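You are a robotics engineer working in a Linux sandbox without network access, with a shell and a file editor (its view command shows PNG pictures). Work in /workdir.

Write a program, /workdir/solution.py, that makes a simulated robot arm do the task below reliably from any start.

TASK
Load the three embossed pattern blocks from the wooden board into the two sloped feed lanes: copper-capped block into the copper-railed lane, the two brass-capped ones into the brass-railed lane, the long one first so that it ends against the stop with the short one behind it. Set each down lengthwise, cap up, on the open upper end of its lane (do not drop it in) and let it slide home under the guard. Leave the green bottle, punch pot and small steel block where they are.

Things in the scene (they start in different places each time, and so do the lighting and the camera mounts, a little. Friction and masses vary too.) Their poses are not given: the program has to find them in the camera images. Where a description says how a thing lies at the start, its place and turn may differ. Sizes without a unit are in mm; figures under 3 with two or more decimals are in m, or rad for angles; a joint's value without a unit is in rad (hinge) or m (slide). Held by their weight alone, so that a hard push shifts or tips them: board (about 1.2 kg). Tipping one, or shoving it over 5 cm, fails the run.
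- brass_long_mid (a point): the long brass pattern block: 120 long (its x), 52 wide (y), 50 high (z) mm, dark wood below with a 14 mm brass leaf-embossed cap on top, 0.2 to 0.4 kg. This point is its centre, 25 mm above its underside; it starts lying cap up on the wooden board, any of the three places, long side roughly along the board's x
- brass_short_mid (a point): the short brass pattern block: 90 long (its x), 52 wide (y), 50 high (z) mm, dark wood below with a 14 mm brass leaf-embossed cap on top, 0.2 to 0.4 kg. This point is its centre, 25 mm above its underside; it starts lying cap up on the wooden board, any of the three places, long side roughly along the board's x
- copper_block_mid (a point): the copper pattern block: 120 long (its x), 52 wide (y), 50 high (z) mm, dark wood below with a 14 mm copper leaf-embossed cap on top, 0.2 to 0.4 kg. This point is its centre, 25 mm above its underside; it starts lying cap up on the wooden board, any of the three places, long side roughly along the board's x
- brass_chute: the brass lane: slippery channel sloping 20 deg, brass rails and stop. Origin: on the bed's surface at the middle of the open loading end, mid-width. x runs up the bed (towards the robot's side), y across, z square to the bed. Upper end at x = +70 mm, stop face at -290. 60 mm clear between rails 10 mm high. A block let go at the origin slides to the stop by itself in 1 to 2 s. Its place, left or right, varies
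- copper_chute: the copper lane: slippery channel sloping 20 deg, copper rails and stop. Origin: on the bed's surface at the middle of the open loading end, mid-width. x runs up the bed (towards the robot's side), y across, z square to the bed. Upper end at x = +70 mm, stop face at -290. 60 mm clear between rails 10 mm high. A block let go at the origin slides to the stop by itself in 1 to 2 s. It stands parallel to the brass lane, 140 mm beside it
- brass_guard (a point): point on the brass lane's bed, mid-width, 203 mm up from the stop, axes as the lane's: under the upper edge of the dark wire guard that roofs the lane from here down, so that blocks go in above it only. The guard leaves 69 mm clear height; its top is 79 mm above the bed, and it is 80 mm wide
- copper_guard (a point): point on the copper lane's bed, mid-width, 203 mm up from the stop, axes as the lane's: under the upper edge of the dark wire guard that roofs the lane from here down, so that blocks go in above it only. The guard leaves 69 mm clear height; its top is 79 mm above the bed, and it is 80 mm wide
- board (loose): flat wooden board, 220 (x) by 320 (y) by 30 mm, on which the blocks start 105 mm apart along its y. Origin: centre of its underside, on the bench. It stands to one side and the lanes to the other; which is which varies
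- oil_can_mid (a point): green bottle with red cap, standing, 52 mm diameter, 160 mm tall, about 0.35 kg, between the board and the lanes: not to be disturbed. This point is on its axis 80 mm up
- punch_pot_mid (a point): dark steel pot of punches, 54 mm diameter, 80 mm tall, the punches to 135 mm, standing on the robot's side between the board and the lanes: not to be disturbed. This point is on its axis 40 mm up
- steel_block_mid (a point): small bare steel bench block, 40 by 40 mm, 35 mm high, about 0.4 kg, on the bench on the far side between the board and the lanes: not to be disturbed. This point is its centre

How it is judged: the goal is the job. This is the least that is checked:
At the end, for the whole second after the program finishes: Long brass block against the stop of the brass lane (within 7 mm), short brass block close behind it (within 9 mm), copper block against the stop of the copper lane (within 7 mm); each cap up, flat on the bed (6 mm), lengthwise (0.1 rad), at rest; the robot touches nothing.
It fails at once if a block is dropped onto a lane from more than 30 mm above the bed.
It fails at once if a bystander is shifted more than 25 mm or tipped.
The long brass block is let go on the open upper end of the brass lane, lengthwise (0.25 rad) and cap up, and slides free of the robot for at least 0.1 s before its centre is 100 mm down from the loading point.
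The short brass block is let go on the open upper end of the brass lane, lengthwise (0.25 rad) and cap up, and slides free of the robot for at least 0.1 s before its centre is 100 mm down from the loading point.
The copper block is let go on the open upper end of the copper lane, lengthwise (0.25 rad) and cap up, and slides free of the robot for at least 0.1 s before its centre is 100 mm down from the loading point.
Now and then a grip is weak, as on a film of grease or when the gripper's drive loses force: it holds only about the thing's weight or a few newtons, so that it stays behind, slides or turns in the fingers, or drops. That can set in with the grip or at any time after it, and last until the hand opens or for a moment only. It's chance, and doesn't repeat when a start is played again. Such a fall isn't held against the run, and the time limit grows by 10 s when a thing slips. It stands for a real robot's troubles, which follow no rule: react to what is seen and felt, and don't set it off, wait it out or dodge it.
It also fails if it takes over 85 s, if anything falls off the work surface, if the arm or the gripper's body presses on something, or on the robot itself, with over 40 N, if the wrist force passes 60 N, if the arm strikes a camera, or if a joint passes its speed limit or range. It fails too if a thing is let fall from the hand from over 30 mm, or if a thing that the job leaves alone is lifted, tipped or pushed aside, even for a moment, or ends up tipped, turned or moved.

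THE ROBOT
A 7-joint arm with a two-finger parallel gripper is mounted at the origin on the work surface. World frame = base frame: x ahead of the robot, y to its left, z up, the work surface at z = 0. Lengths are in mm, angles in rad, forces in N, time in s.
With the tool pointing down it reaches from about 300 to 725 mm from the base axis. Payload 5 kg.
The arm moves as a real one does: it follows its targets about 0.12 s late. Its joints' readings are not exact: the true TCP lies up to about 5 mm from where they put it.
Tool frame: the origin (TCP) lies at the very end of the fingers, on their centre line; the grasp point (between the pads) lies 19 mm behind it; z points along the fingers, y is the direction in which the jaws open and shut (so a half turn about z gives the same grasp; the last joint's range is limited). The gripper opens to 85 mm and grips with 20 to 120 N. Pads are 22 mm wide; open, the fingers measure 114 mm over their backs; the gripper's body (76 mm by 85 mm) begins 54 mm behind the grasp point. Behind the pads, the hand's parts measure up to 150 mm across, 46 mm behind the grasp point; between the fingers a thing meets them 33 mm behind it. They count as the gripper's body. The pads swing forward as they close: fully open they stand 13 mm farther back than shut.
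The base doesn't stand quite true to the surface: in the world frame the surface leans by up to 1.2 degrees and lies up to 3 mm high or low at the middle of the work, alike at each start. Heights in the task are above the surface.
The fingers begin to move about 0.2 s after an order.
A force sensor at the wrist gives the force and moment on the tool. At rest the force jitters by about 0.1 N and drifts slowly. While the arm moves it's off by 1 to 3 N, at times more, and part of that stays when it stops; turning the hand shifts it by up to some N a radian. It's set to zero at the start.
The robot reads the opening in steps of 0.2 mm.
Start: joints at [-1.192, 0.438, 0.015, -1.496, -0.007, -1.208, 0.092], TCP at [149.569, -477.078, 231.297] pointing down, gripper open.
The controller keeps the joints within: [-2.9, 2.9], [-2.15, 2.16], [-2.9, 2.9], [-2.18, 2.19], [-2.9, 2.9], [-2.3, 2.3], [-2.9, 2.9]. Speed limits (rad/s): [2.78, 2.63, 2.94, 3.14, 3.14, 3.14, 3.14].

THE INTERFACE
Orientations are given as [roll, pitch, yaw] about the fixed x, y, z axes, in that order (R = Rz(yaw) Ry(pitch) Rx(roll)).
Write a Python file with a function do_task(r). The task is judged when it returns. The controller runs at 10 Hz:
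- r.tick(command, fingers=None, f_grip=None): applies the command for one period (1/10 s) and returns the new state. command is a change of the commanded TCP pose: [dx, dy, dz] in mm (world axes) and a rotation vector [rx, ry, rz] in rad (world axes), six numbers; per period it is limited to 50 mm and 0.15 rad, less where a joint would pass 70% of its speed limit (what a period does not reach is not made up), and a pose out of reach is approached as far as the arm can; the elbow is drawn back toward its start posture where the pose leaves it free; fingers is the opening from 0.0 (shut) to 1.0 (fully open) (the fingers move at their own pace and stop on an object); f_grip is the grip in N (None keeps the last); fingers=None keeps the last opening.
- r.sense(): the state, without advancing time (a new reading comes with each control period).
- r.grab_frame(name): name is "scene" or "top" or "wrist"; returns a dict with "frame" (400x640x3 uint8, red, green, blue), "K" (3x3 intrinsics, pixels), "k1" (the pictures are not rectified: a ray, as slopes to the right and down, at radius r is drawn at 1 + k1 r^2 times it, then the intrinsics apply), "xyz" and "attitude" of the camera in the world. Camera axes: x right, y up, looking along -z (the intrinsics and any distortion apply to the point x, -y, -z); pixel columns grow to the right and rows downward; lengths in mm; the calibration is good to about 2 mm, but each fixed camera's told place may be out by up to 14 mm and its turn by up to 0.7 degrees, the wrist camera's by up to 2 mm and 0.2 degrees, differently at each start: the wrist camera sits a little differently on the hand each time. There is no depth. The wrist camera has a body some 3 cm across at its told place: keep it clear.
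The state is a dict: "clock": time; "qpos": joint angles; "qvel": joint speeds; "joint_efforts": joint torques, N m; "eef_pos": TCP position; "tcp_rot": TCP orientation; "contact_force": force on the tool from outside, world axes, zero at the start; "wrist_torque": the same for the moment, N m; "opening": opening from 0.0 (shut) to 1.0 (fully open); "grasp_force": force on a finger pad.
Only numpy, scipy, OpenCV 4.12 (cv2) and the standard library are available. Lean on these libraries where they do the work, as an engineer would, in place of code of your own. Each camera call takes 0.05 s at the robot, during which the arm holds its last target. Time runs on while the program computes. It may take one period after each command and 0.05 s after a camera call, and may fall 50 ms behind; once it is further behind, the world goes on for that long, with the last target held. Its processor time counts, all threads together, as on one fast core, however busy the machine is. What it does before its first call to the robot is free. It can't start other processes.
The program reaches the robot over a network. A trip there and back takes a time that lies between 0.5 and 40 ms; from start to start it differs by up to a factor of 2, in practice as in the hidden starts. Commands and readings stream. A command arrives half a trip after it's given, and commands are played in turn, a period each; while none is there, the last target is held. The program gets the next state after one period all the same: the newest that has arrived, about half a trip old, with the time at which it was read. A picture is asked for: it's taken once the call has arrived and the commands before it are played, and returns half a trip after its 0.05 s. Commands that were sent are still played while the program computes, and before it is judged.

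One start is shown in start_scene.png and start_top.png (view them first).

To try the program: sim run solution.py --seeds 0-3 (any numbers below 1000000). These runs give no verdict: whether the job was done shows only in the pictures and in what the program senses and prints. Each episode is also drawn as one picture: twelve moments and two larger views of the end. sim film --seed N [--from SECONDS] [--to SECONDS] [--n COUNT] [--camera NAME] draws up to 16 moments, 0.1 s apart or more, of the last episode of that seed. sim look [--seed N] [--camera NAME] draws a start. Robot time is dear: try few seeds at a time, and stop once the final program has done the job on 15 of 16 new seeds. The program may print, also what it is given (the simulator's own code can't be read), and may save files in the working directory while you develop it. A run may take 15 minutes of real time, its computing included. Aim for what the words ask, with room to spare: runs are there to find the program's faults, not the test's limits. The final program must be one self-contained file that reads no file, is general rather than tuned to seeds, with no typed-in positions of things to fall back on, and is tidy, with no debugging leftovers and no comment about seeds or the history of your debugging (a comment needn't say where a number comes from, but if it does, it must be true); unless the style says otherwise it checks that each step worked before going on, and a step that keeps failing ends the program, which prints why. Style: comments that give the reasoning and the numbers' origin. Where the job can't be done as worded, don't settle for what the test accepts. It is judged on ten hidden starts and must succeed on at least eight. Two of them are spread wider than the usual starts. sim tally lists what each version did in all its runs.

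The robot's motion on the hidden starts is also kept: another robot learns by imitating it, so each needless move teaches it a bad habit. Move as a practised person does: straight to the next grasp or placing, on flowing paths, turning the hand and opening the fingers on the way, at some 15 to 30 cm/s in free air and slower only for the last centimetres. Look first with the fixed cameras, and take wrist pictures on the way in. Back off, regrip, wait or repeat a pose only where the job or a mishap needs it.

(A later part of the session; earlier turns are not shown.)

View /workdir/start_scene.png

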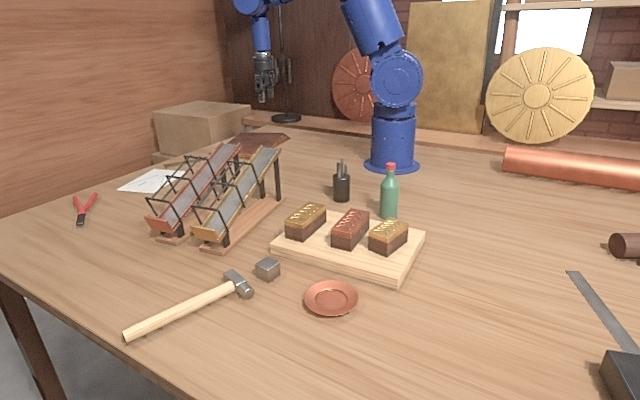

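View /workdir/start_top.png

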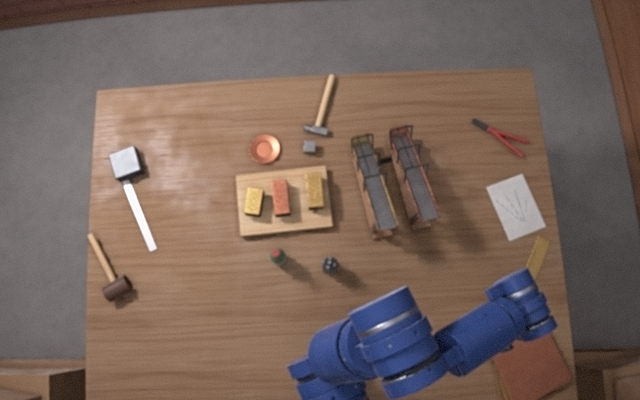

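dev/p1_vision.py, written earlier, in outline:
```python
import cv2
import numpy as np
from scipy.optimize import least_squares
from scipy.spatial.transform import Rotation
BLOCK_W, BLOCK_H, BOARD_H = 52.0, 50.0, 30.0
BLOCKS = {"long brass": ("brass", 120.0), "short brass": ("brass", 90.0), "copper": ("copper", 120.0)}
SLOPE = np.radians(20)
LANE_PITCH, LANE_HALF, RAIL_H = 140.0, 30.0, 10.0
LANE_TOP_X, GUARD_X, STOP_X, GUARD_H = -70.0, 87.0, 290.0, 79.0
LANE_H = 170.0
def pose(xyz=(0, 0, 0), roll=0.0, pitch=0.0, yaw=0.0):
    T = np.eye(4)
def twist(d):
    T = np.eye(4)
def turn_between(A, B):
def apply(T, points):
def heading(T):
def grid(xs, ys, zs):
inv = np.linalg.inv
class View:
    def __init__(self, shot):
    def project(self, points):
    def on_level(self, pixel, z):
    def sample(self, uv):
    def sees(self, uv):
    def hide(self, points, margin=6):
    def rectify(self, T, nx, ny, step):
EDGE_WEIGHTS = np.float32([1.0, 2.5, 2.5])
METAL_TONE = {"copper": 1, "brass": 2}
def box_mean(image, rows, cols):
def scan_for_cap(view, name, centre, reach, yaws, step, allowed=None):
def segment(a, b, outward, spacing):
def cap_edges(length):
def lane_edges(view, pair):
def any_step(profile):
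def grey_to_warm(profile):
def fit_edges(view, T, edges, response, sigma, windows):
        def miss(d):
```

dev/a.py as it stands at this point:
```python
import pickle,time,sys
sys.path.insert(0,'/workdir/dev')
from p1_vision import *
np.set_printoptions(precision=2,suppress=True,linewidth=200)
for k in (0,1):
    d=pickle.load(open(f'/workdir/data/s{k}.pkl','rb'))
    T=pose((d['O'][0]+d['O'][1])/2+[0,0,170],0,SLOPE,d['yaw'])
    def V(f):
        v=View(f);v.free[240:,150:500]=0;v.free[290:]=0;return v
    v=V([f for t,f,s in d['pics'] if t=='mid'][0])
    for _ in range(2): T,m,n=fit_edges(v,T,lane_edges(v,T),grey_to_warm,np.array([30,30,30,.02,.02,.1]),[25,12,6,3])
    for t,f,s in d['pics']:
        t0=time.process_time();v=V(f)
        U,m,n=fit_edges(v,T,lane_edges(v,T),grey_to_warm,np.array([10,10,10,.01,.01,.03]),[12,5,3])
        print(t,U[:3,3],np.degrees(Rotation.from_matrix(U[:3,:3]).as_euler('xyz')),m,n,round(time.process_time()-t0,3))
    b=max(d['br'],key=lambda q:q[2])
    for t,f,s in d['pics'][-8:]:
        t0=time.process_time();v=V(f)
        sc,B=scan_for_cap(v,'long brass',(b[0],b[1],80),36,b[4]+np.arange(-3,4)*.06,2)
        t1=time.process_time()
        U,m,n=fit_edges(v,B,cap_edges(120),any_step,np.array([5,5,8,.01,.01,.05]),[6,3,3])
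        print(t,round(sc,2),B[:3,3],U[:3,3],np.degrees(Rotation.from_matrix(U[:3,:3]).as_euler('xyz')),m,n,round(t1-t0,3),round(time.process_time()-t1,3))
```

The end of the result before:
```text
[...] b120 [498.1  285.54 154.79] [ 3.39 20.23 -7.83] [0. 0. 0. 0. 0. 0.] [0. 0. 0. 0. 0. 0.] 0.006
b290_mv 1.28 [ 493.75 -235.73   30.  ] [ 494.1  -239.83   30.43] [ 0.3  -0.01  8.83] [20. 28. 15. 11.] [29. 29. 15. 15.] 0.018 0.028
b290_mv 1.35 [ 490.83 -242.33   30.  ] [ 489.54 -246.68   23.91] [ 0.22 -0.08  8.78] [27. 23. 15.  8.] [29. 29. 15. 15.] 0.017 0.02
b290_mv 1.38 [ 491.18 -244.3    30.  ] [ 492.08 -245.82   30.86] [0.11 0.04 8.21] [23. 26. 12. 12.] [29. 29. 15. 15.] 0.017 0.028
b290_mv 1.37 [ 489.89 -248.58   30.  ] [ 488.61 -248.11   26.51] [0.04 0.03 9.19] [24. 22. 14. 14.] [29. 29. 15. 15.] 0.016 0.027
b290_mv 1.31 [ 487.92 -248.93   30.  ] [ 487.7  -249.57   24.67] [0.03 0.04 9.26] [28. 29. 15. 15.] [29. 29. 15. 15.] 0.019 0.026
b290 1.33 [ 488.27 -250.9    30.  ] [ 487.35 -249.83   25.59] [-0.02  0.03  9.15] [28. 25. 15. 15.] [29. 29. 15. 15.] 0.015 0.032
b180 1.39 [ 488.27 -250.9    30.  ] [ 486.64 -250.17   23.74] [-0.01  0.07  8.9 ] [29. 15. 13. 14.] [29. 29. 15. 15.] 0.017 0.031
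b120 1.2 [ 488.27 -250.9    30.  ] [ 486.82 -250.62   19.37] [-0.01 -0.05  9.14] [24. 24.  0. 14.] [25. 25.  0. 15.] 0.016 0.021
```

```bash
cd /workdir; cat > dev/draw.py <<'E'
import cv2,numpy as np
def draw(v,items,scale=2):
    im=cv2.resize(v.rgb[...,::-1],None,fx=scale,fy=scale,interpolation=cv2.INTER_CUBIC)
    for T,edges,col in items:
        for e in edges:
            for p in v.project(e[:,0]@T[:3,:3].T+T[:3,3]):
                q=(p+.5)*scale-.5
                if abs(q).max()<5000: cv2.circle(im,(int(q[0]*8),int(q[1]*8)),8,col,-1,cv2.LINE_AA,3)
    return im
def sheet(ims,path,n=2):
    ims=list(ims)
    while len(ims)%n: ims.append(ims[0]*0)
    cv2.imwrite(path,np.vstack([np.hstack(ims[i:i+n]) for i in range(0,len(ims),n)]))
E
cat > dev/a.py <<'E'
import pickle,time,sys
sys.path.insert(0,'/workdir/dev')
from p1_vision import *
from draw import *
np.set_printoptions(precision=2,suppress=True,linewidth=200)
ims=[]
for k in (0,1):
    d=pickle.load(open(f'/workdir/data/s{k}.pkl','rb'))
    T=pose((d['O'][0]+d['O'][1])/2+[0,0,170],0,SLOPE,d['yaw'])
    def V(f):
        v=View(f);v.free[260:,150:500]=0;v.free[290:]=0;return v
    v=V([f for t,f,s in d['pics'] if t=='mid'][0])
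    for _ in range(2): T,m,n=fit_edges(v,T,lane_edges(v,T),grey_to_warm,np.array([30,30,30,.02,.02,.1]),[25,12,6,3])
    for tag in ['mid','l0']:
        v=V([f for t,f,s in d['pics'] if t==tag][0]);ims.append(draw(v,[(T,lane_edges(v,T),(0,255,0))],3)[:900,400:1400])
sheet(ims,'/workdir/pics/a.png')
E
OMP_NUM_THREADS=1 python3 dev/a.py
```

View /workdir/pics/a.png

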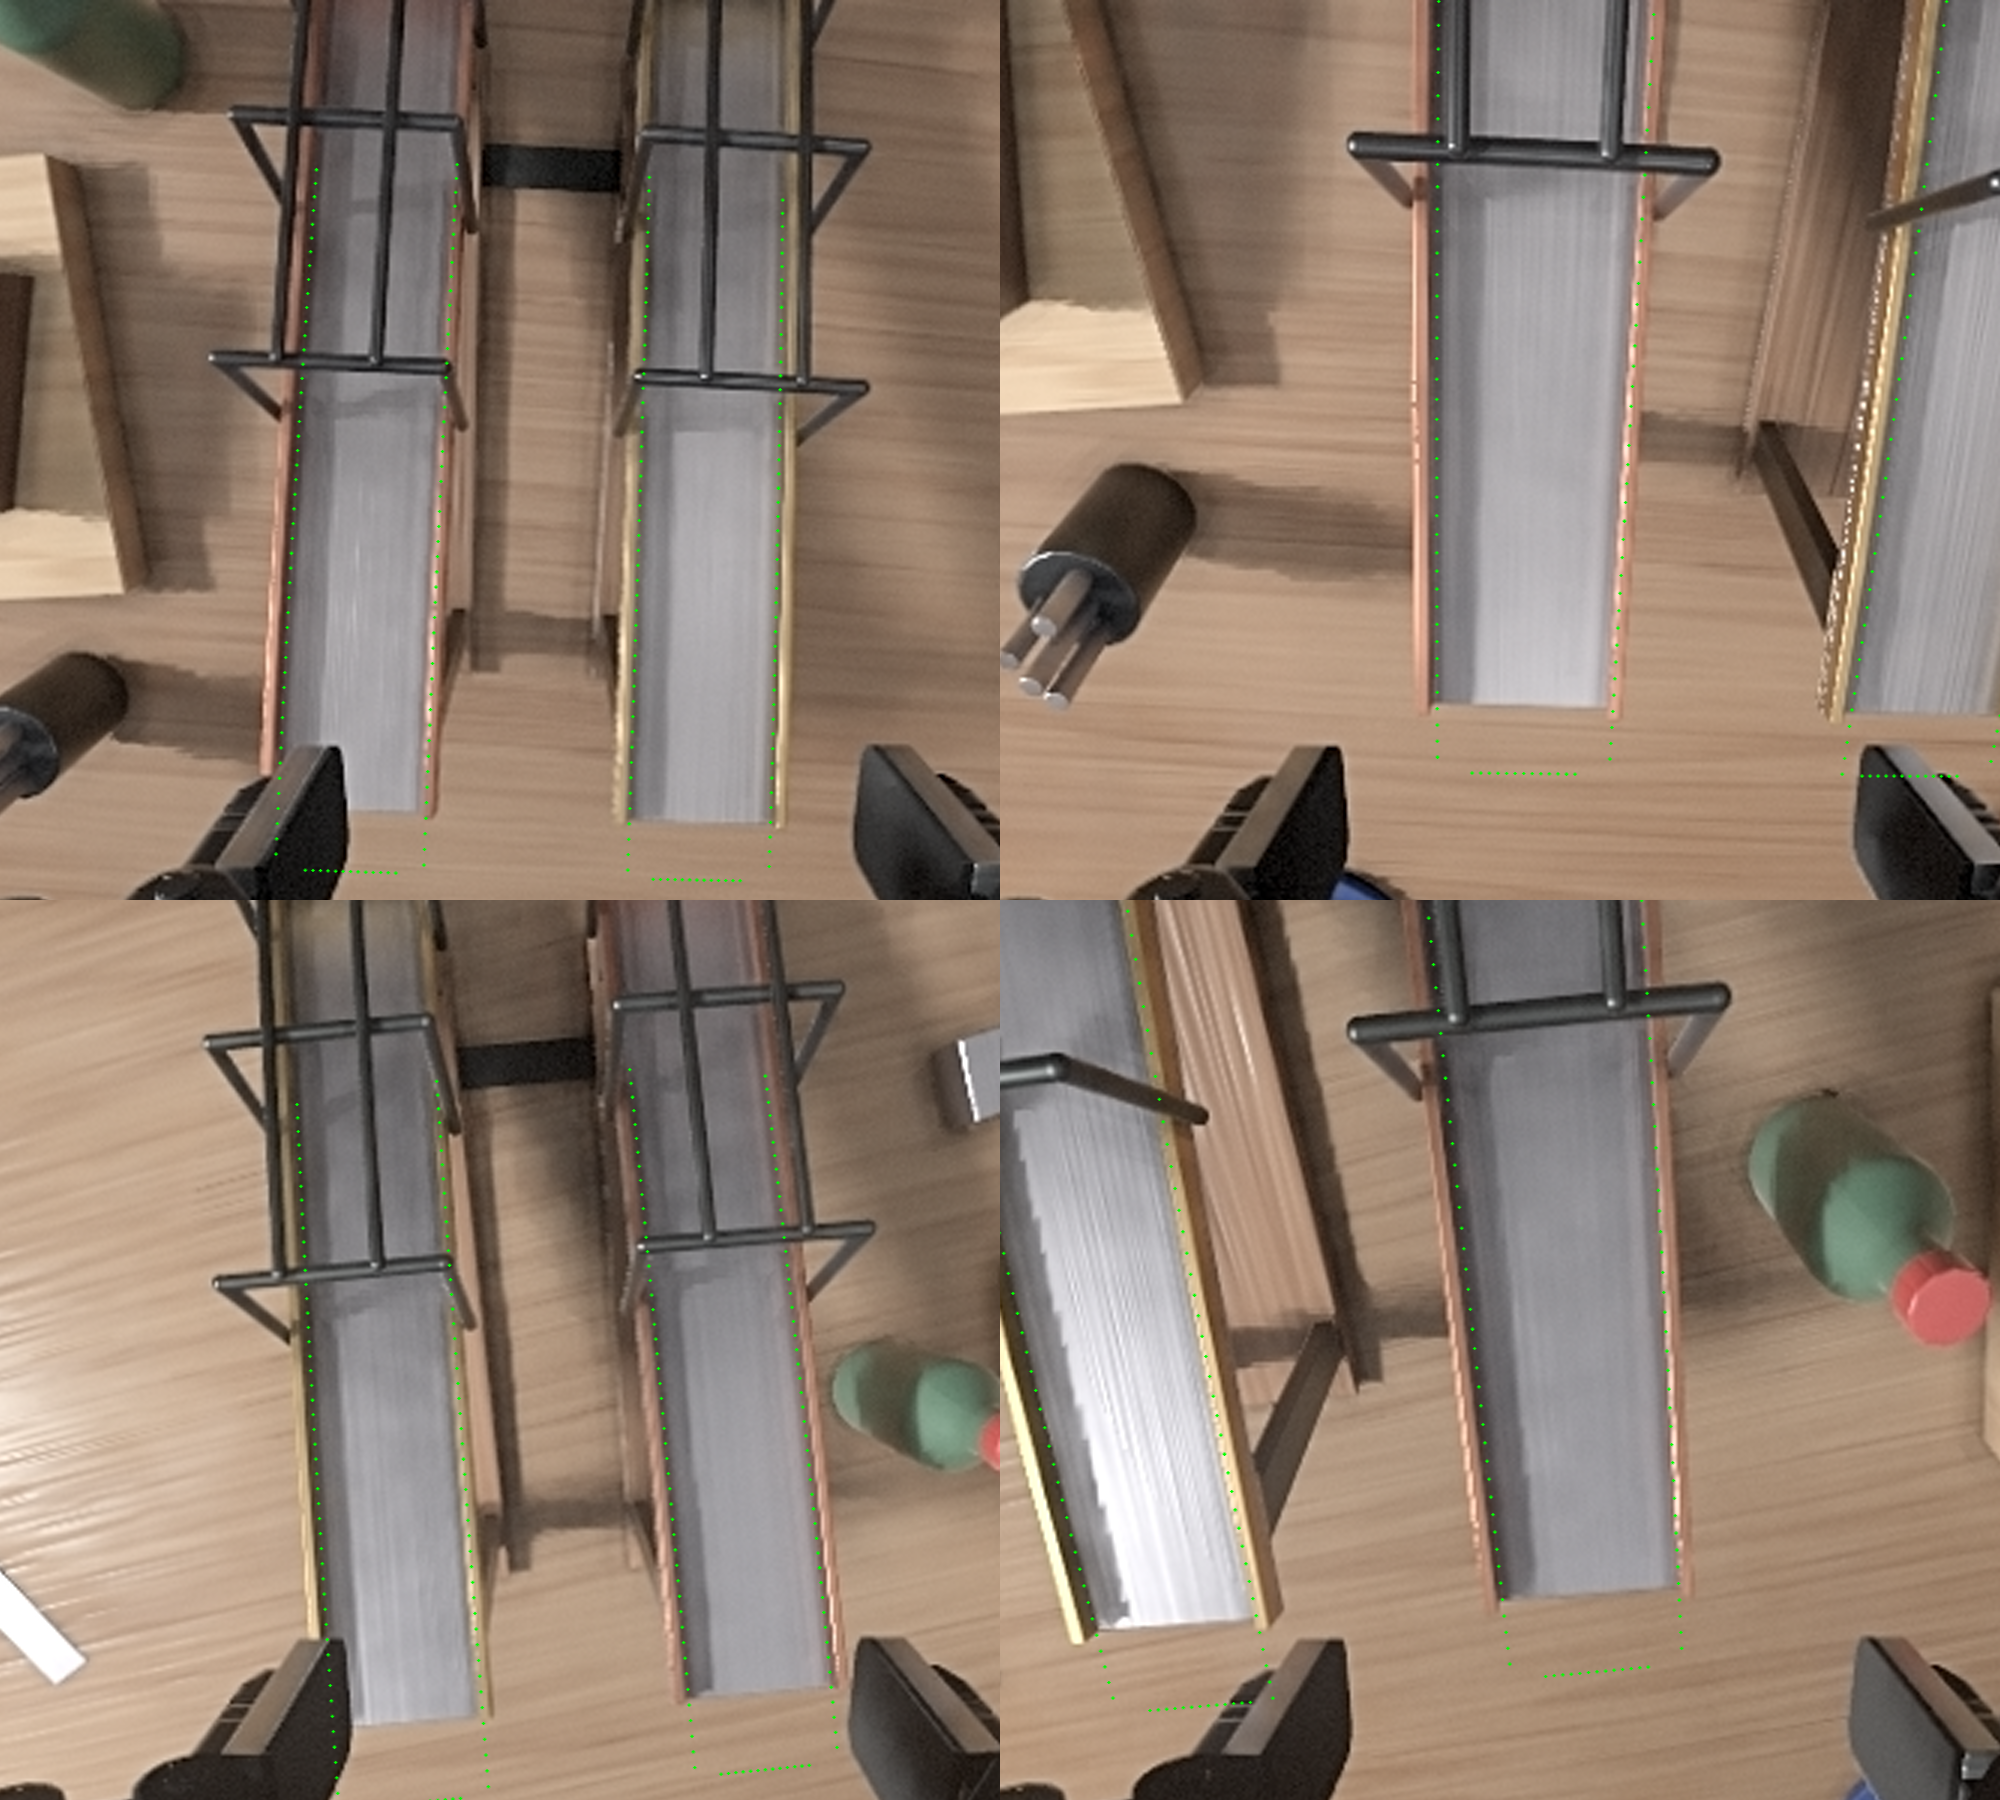

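```bash
cd /workdir; cat > dev/a.py <<'E'
import pickle,time,sys
sys.path.insert(0,'/workdir/dev')
from p1_vision import *
from draw import *
np.set_printoptions(precision=2,suppress=True,linewidth=200)
def meas(v,T,e,resp,w=4):
    uv=v.project(apply(T,e[:,0]));al=v.project(apply(T,e[:,0]+e[:,1]))-uv;al/=np.linalg.norm(al,axis=1,keepdims=True)
    n=al[:,::-1]*(1,-1);n*=np.sign((n*(v.project(apply(T,e[:,0]+e[:,2]))-uv)).sum(1))[:,None]
    st=np.arange(-w-2,w+3);L=uv[:,None]+n[:,None]*st[:,None];s=resp(v.sample(L));vis=v.sees(L).all(1)
    pk=1+s[:,1:-1].argmax(1);lo,mid,hi=(s[np.arange(len(pk)),pk+k] for k in(-1,0,1))
    ok=vis&(mid>.1)&(mid>=lo)&(mid>=hi);off=st[1:-1][pk]+.5*(hi-lo)/np.maximum(2*mid-lo-hi,1e-6)
    return e[ok],n[ok],(uv*n).sum(1)[ok]+off[ok]
def dark(p):
    l=p[...,0];l=np.pad(l,((0,0),(3,3)),'edge');return np.minimum(l[:,:-8],l[:,8:])-(l[:,3:-5]+l[:,4:-4]+l[:,5:-3])/3
ims=[]
for k in (0,1):
    d=pickle.load(open(f'/workdir/data/s{k}.pkl','rb'))
    T=pose((d['O'][0]+d['O'][1])/2+[0,0,150],0,SLOPE,d['yaw'])@pose((30,0,0))
    def V(f):
        v=View(f);v.free[245:,190:260]=0;v.free[245:,410:480]=0;v.free[290:]=0;return v
    v=V([f for t,f,s in d['pics'] if t=='mid'][0])
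    for _ in range(2): T,m,n=fit_edges(v,T,lane_edges(v,T),grey_to_warm,np.array([30,30,30,.005,.005,.1]),[25,12,6,3])
    vs=[V(f) for t,f,s in d['pics']]
    for it in range(4):
        M=[(v,i,*meas(v,T,e[:26],grey_to_warm)) for v in vs for i,e in enumerate(lane_edges(v,T))]
        M=[m for m in M if len(m[2])>5]
        def f(x,split=False):
            r=[(v.project(apply(T@twist(x[:6]),e[:,0]))*n).sum(1)-t-x[6] for v,i,e,n,t in M]
            return r if split else np.concatenate(r)
        x=least_squares(f,np.zeros(7),loss='cauchy',f_scale=.5,x_scale=[1,1,1,.01,.01,.01,1]).x
        R=f(x,True);T=T@twist(x[:6])
    print(T[:3,3],np.degrees(Rotation.from_matrix(T[:3,:3]).as_euler('xyz')),x[6])
    for j,v in enumerate(vs):
        o={m[1]:(np.median(r),m[2][0,0,2]) for m,r in zip(M,R) if m[0] is v}
        if o: print(d['pics'][j][0],apply(inv(T),v.T[:3,3]),' '.join('%5.1f%s'%(o[i][0],'^' if o[i][1] else ' ') if i in o else '      ' for i in range(6)))
    # guard bar
    g=np.array([90,76.])
    for it in range(3):
        M=[(v,*meas(v,T,segment((g[0],y-30,g[1]),(g[0],y+30,g[1]),(1,0,0),3),dark,6)) for v in vs for y in(-70,70)]
        M=[m for m in M if len(m[1])>5]
        x=least_squares(lambda x:np.concatenate([(v.project(apply(T,e[:,0]+[x[0],0,x[1]]))*n).sum(1)-t for v,e,n,t in M]),[0,0],loss='cauchy').x;g+=x
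    print('bar',g)
    for tag in ['mid','l0']:
        v=V([f for t,f,s in d['pics'] if t==tag][0]);ims.append(draw(v,[(T,lane_edges(v,T)+[segment((90,y-40,76),(90,y+40,76),(1,0,0),4) for y in (-70,70)],(0,255,0))],3)[:900,400:1400])
    b=max(d['br'],key=lambda q:q[2]);v=vs[-2]
    sc,B=scan_for_cap(v,'long brass',(b[0],b[1],80),36,b[4]+np.arange(-3,4)*.06,2)
    B,m,n=fit_edges(v,B,cap_edges(120),any_step,np.array([5,5,8,.01,.01,.05]),[6,3,3])
    for it in range(3):
        M=[(v,i,*meas(v,B,e,any_step,3)) for v in vs[-7:] for i,e in enumerate(cap_edges(120))];M=[m for m in M if len(m[2])>5]
        x=least_squares(lambda x:np.concatenate([(v.project(apply(B@twist(x[:6]),e[:,0]+e[:,2]*x[6+i//2]))*n).sum(1)-t for v,i,e,n,t in M]),np.zeros(8),loss='cauchy',f_scale=.5,x_scale=[1,1,1,.01,.01,.01,1,1]).x;B=B@twist(x[:6])
    print('block',B[:3,3],np.degrees(Rotation.from_matrix(B[:3,:3]).as_euler('xyz')),x[6:])
sheet(ims,'/workdir/pics/a.png')
E
OMP_NUM_THREADS=1 python3 dev/a.py
```

View /workdir/pics/a.png

```text
[ 495.37 -242.1   140.37] [ 1.05 19.67  2.39] 0.08301446359398046
mid_mv [-344.06 -259.25  141.83]                -1.4                      
mid_mv [-286.98 -222.46  174.28]   0.3^  -0.7    0.2    1.1^              
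mid_mv [-219.39 -177.19  216.22]   1.1^   0.2    0.3    0.2^  -0.5   -0.4 
mid_mv [-152.19 -125.71  262.16]   0.9^  -0.8    0.2    0.3^  -0.5   -0.1 
mid_mv [-89.38 -76.61 298.14]  -1.6    1.1   -0.2    0.7^  -0.3   -0.7 
mid_mv [-41.47 -35.39 328.88]  -0.5    1.9^  -0.1   -0.8^  -0.1        
mid_mv [ -9.8   -6.97 348.61]  -0.8    1.9^   0.2   -1.2^   0.0        
mid [ -2.18  -0.17 353.52]  -0.7    1.9^   0.2   -1.4^   0.1        
l0 [ 51.17  69.44 274.29]   0.5    0.7^         -1.1   -0.1    1.1 
l1 [ 46.61 -71.89 275.25]  -2.2    1.1   -0.8   -1.5^  -0.1   -0.4 
b290_mv [ 51.09 -57.   278.03]  -0.0    1.2   -0.6   -1.4^  -0.3   -0.2 
b290_mv [ 48.18 -18.94 284.84]  -0.4    1.5^   0.0   -1.0^  -0.5        
b290_mv [ 48.89  48.18 294.91]  -0.6    1.0^         -0.9   -0.2    0.8 
b290_mv [ 48.69 124.49 305.15]   0.3    0.8^   1.8    0.4    0.7^   1.5 
b290_mv [ 47.58 196.13 313.92]   0.9    0.1^   2.5    0.3    0.1^       
b290_mv [ 45.68 251.63 320.31]   1.5   -0.3^   3.1    1.1   -0.2^   2.7 
b290 [ 43.6  273.49 321.98]         -0.5^          1.3   -0.4^   2.9 
b180 [ 81.66 272.23 220.2 ]                        1.8   -0.5^       
bar [91.92 70.51]
block [574.25  54.42  30.53] [  1.73  -0.48 -10.06] [-0.69 -0.88]
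[527.08 282.07 146.94] [ 1.68 20.05 -7.78] 0.4436768066862965
mid_mv [-156.23 -457.7   245.  ]  -1.0^                                   
mid_mv [-130.2  -376.67  268.17]  -0.5^  -0.5                             
mid_mv [-102.39 -296.21  284.24]   0.2^  -0.8          -2.2^   0.6        
mid_mv [ -78.18 -220.33  300.11]   0.7^  -1.1          -2.4^   0.2        
mid_mv [ -57.15 -152.1   314.35]   1.2^  -1.3   -0.8   -2.3^  -0.0   -1.2 
mid_mv [-39.33 -92.99 326.38]  -0.0   -0.4   -0.4   -0.8^  -0.6        
mid_mv [-25.35 -45.76 335.79]   1.2    0.5   -0.0    0.2^  -0.4        
mid_mv [-15.73 -12.65 342.  ]   0.8    0.5^   0.1    0.4^  -0.2        
mid [-10.63   4.28 344.93]   0.6    0.5^   0.3    1.2^  -0.2    0.3 
l0 [ 41.64 -69.88 267.46]  -1.6    0.3    0.4   -0.6^   0.0        
l1 [ 41.18  50.86 260.48]   0.6    0.1^   0.9   -2.3    1.5    1.4 
b290_mv [ 46.23  43.62 250.18]   0.5    0.2^   1.0   -2.1    1.0    1.4 
b290_mv [ 43.12  12.62 254.94]  -0.0    0.5^   0.4   -1.5^   0.4    0.7 
b290_mv [ 36.99 -35.26 261.41]   0.2    0.8^  -0.1   -1.1^  -0.1        
b290_mv [ 29.09 -96.96 268.96]  -0.7   -0.7   -0.4   -0.8^  -0.1   -0.5 
b290_mv [  20.46 -168.63  276.18]  -0.1^  -1.1   -1.2   -4.3^  -0.1   -1.3 
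b290_mv [  11.17 -245.    283.08]  -0.0^  -0.9   -1.4                      
b290_mv [   1.82 -320.96  289.19]  -3.5^  -0.5   -2.1                      
b290_mv [  -7.17 -391.12  294.27]  -0.9^                                   
bar [92.67 65.07]
block [ 487.21 -250.65   18.08] [-0.4  -1.27  9.16] [-0.07  1.19]
/workdir/dev/a.py:7: RuntimeWarning: invalid value encountered in divide
  uv=v.project(apply(T,e[:,0]));al=v.project(apply(T,e[:,0]+e[:,1]))-uv;al/=np.linalg.norm(al,axis=1,keepdims=True)
```

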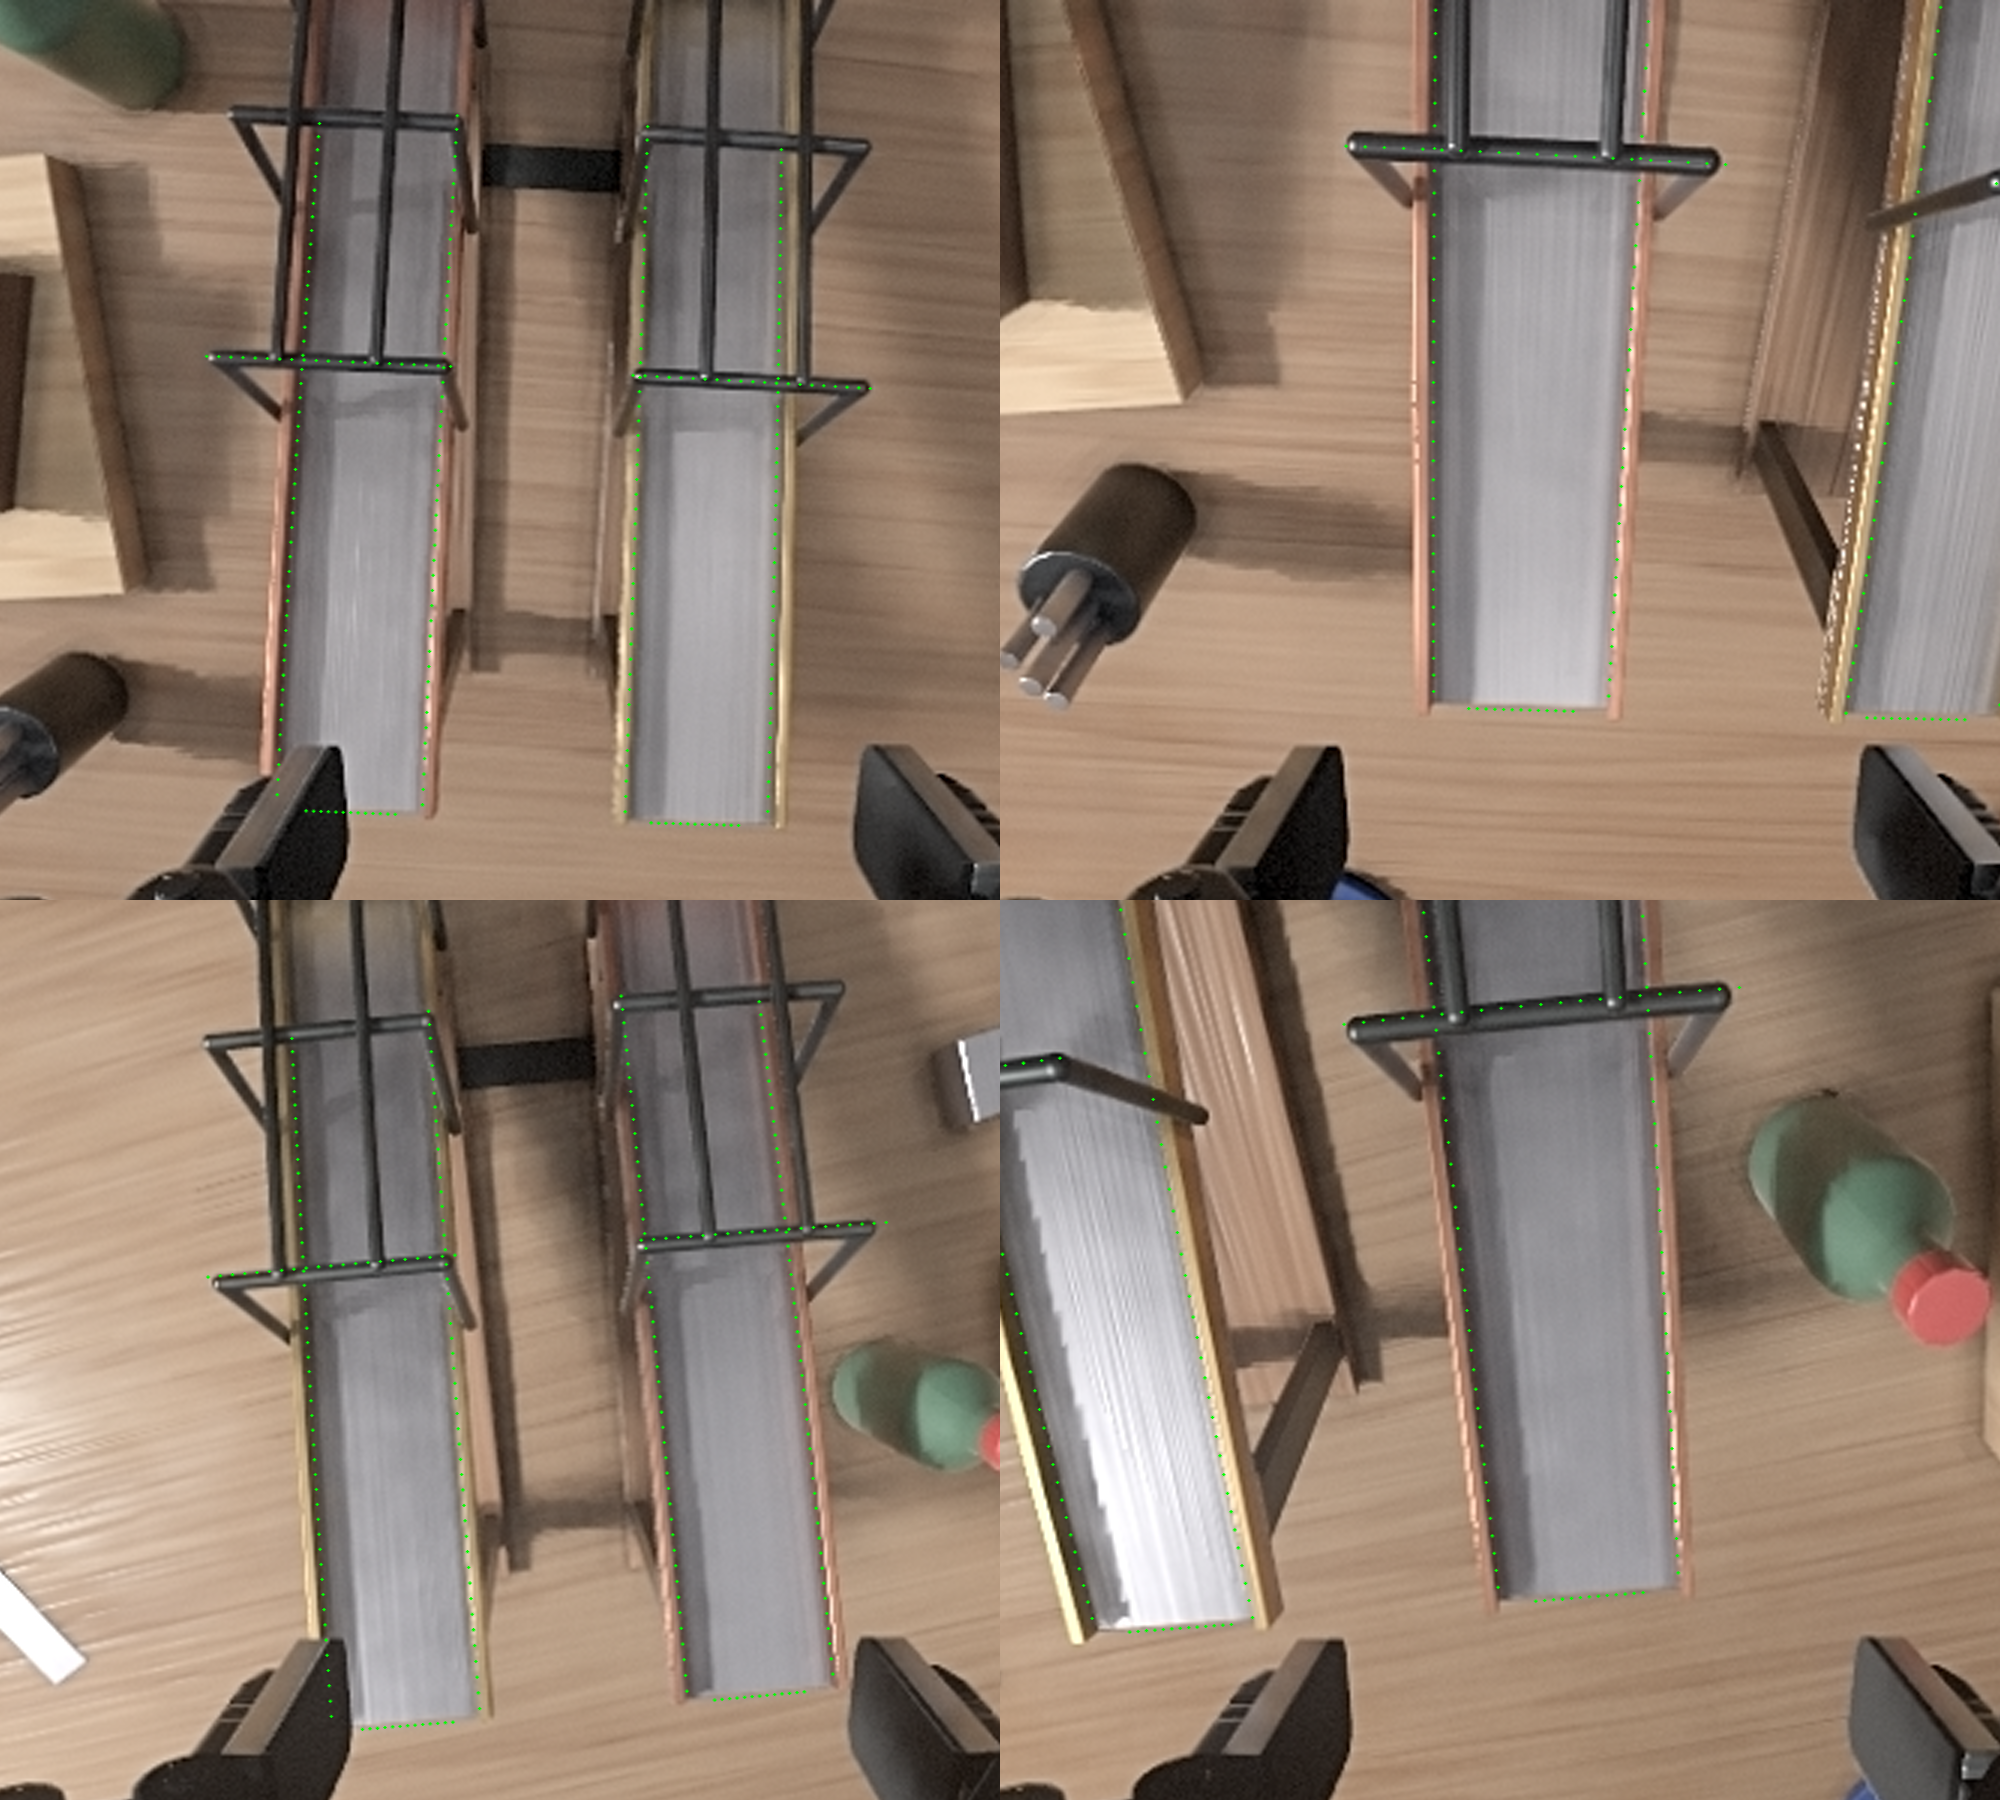

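```bash
cd /workdir; cat > dev/a.py <<'E'
import pickle,numpy as np,cv2
np.set_printoptions(linewidth=250)
d=pickle.load(open(f'/workdir/data/s0.pkl','rb'))
im=[f for t,f,s in d['pics'] if t=='mid'][0]['frame']
for a,b in[(219,235),(270,287),(335,351),(384,400)]:
    print(a);p=im[198:203,a:b].mean(0).T;print(p.astype(int));print((100*np.log(p[0]/p[2])).astype(int))
cv2.imwrite('/workdir/pics/a.png',cv2.resize(im[100:290,200:430,::-1],None,fx=8,fy=8,interpolation=cv2.INTER_NEAREST))
E
python3 dev/a.py
```

View /workdir/pics/a.png

```text
219
[[170 171 172 173 244 211 204 167  88  71  85  87  99 115 127 122]
 [141 140 137 133 202 163 157 125  56  48  69  77  91 108 121 116]
 [120 118 115 110 179 140 137 109  45  41  65  75  91 109 122 117]]
[35 36 40 45 31 40 39 41 67 54 26 14  8  5  4  4]
270
[[167 172 167 161 154 140 153 188 205 173 152 117 133 140 137 137 136]
 [163 168 163 156 146 126 131 156 166 131 112  82 102 112 111 112 111]
 [166 170 165 157 146 124 124 145 150 113  94  64  86  95  94  95  94]]
[ 0  1  1  2  5 12 20 25 30 41 47 59 44 38 37 36 36]
335
[[130 131 140 135 136 177 211 207 180 154 113 108 118 132 136 141]
 [104 105 114 110 112 152 187 184 159 137 102 102 114 129 134 139]
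 [ 86  87  95  89  88 124 155 151 130 115  88  95 112 129 135 140]]
[41 40 38 41 43 35 31 31 32 28 24 12  5  1  0  0]
384
[[173 173 179 181 175 164 152 142 131 128 211 200 175 134 109 114]
 [169 169 174 176 169 158 144 131 116 109 189 175 150 109  85  90]
 [171 170 175 176 169 156 140 121  99  84 158 141 117  81  61  70]]
[ 1  1  2  2  3  5  8 15 27 41 29 34 40 50 57 47]
```

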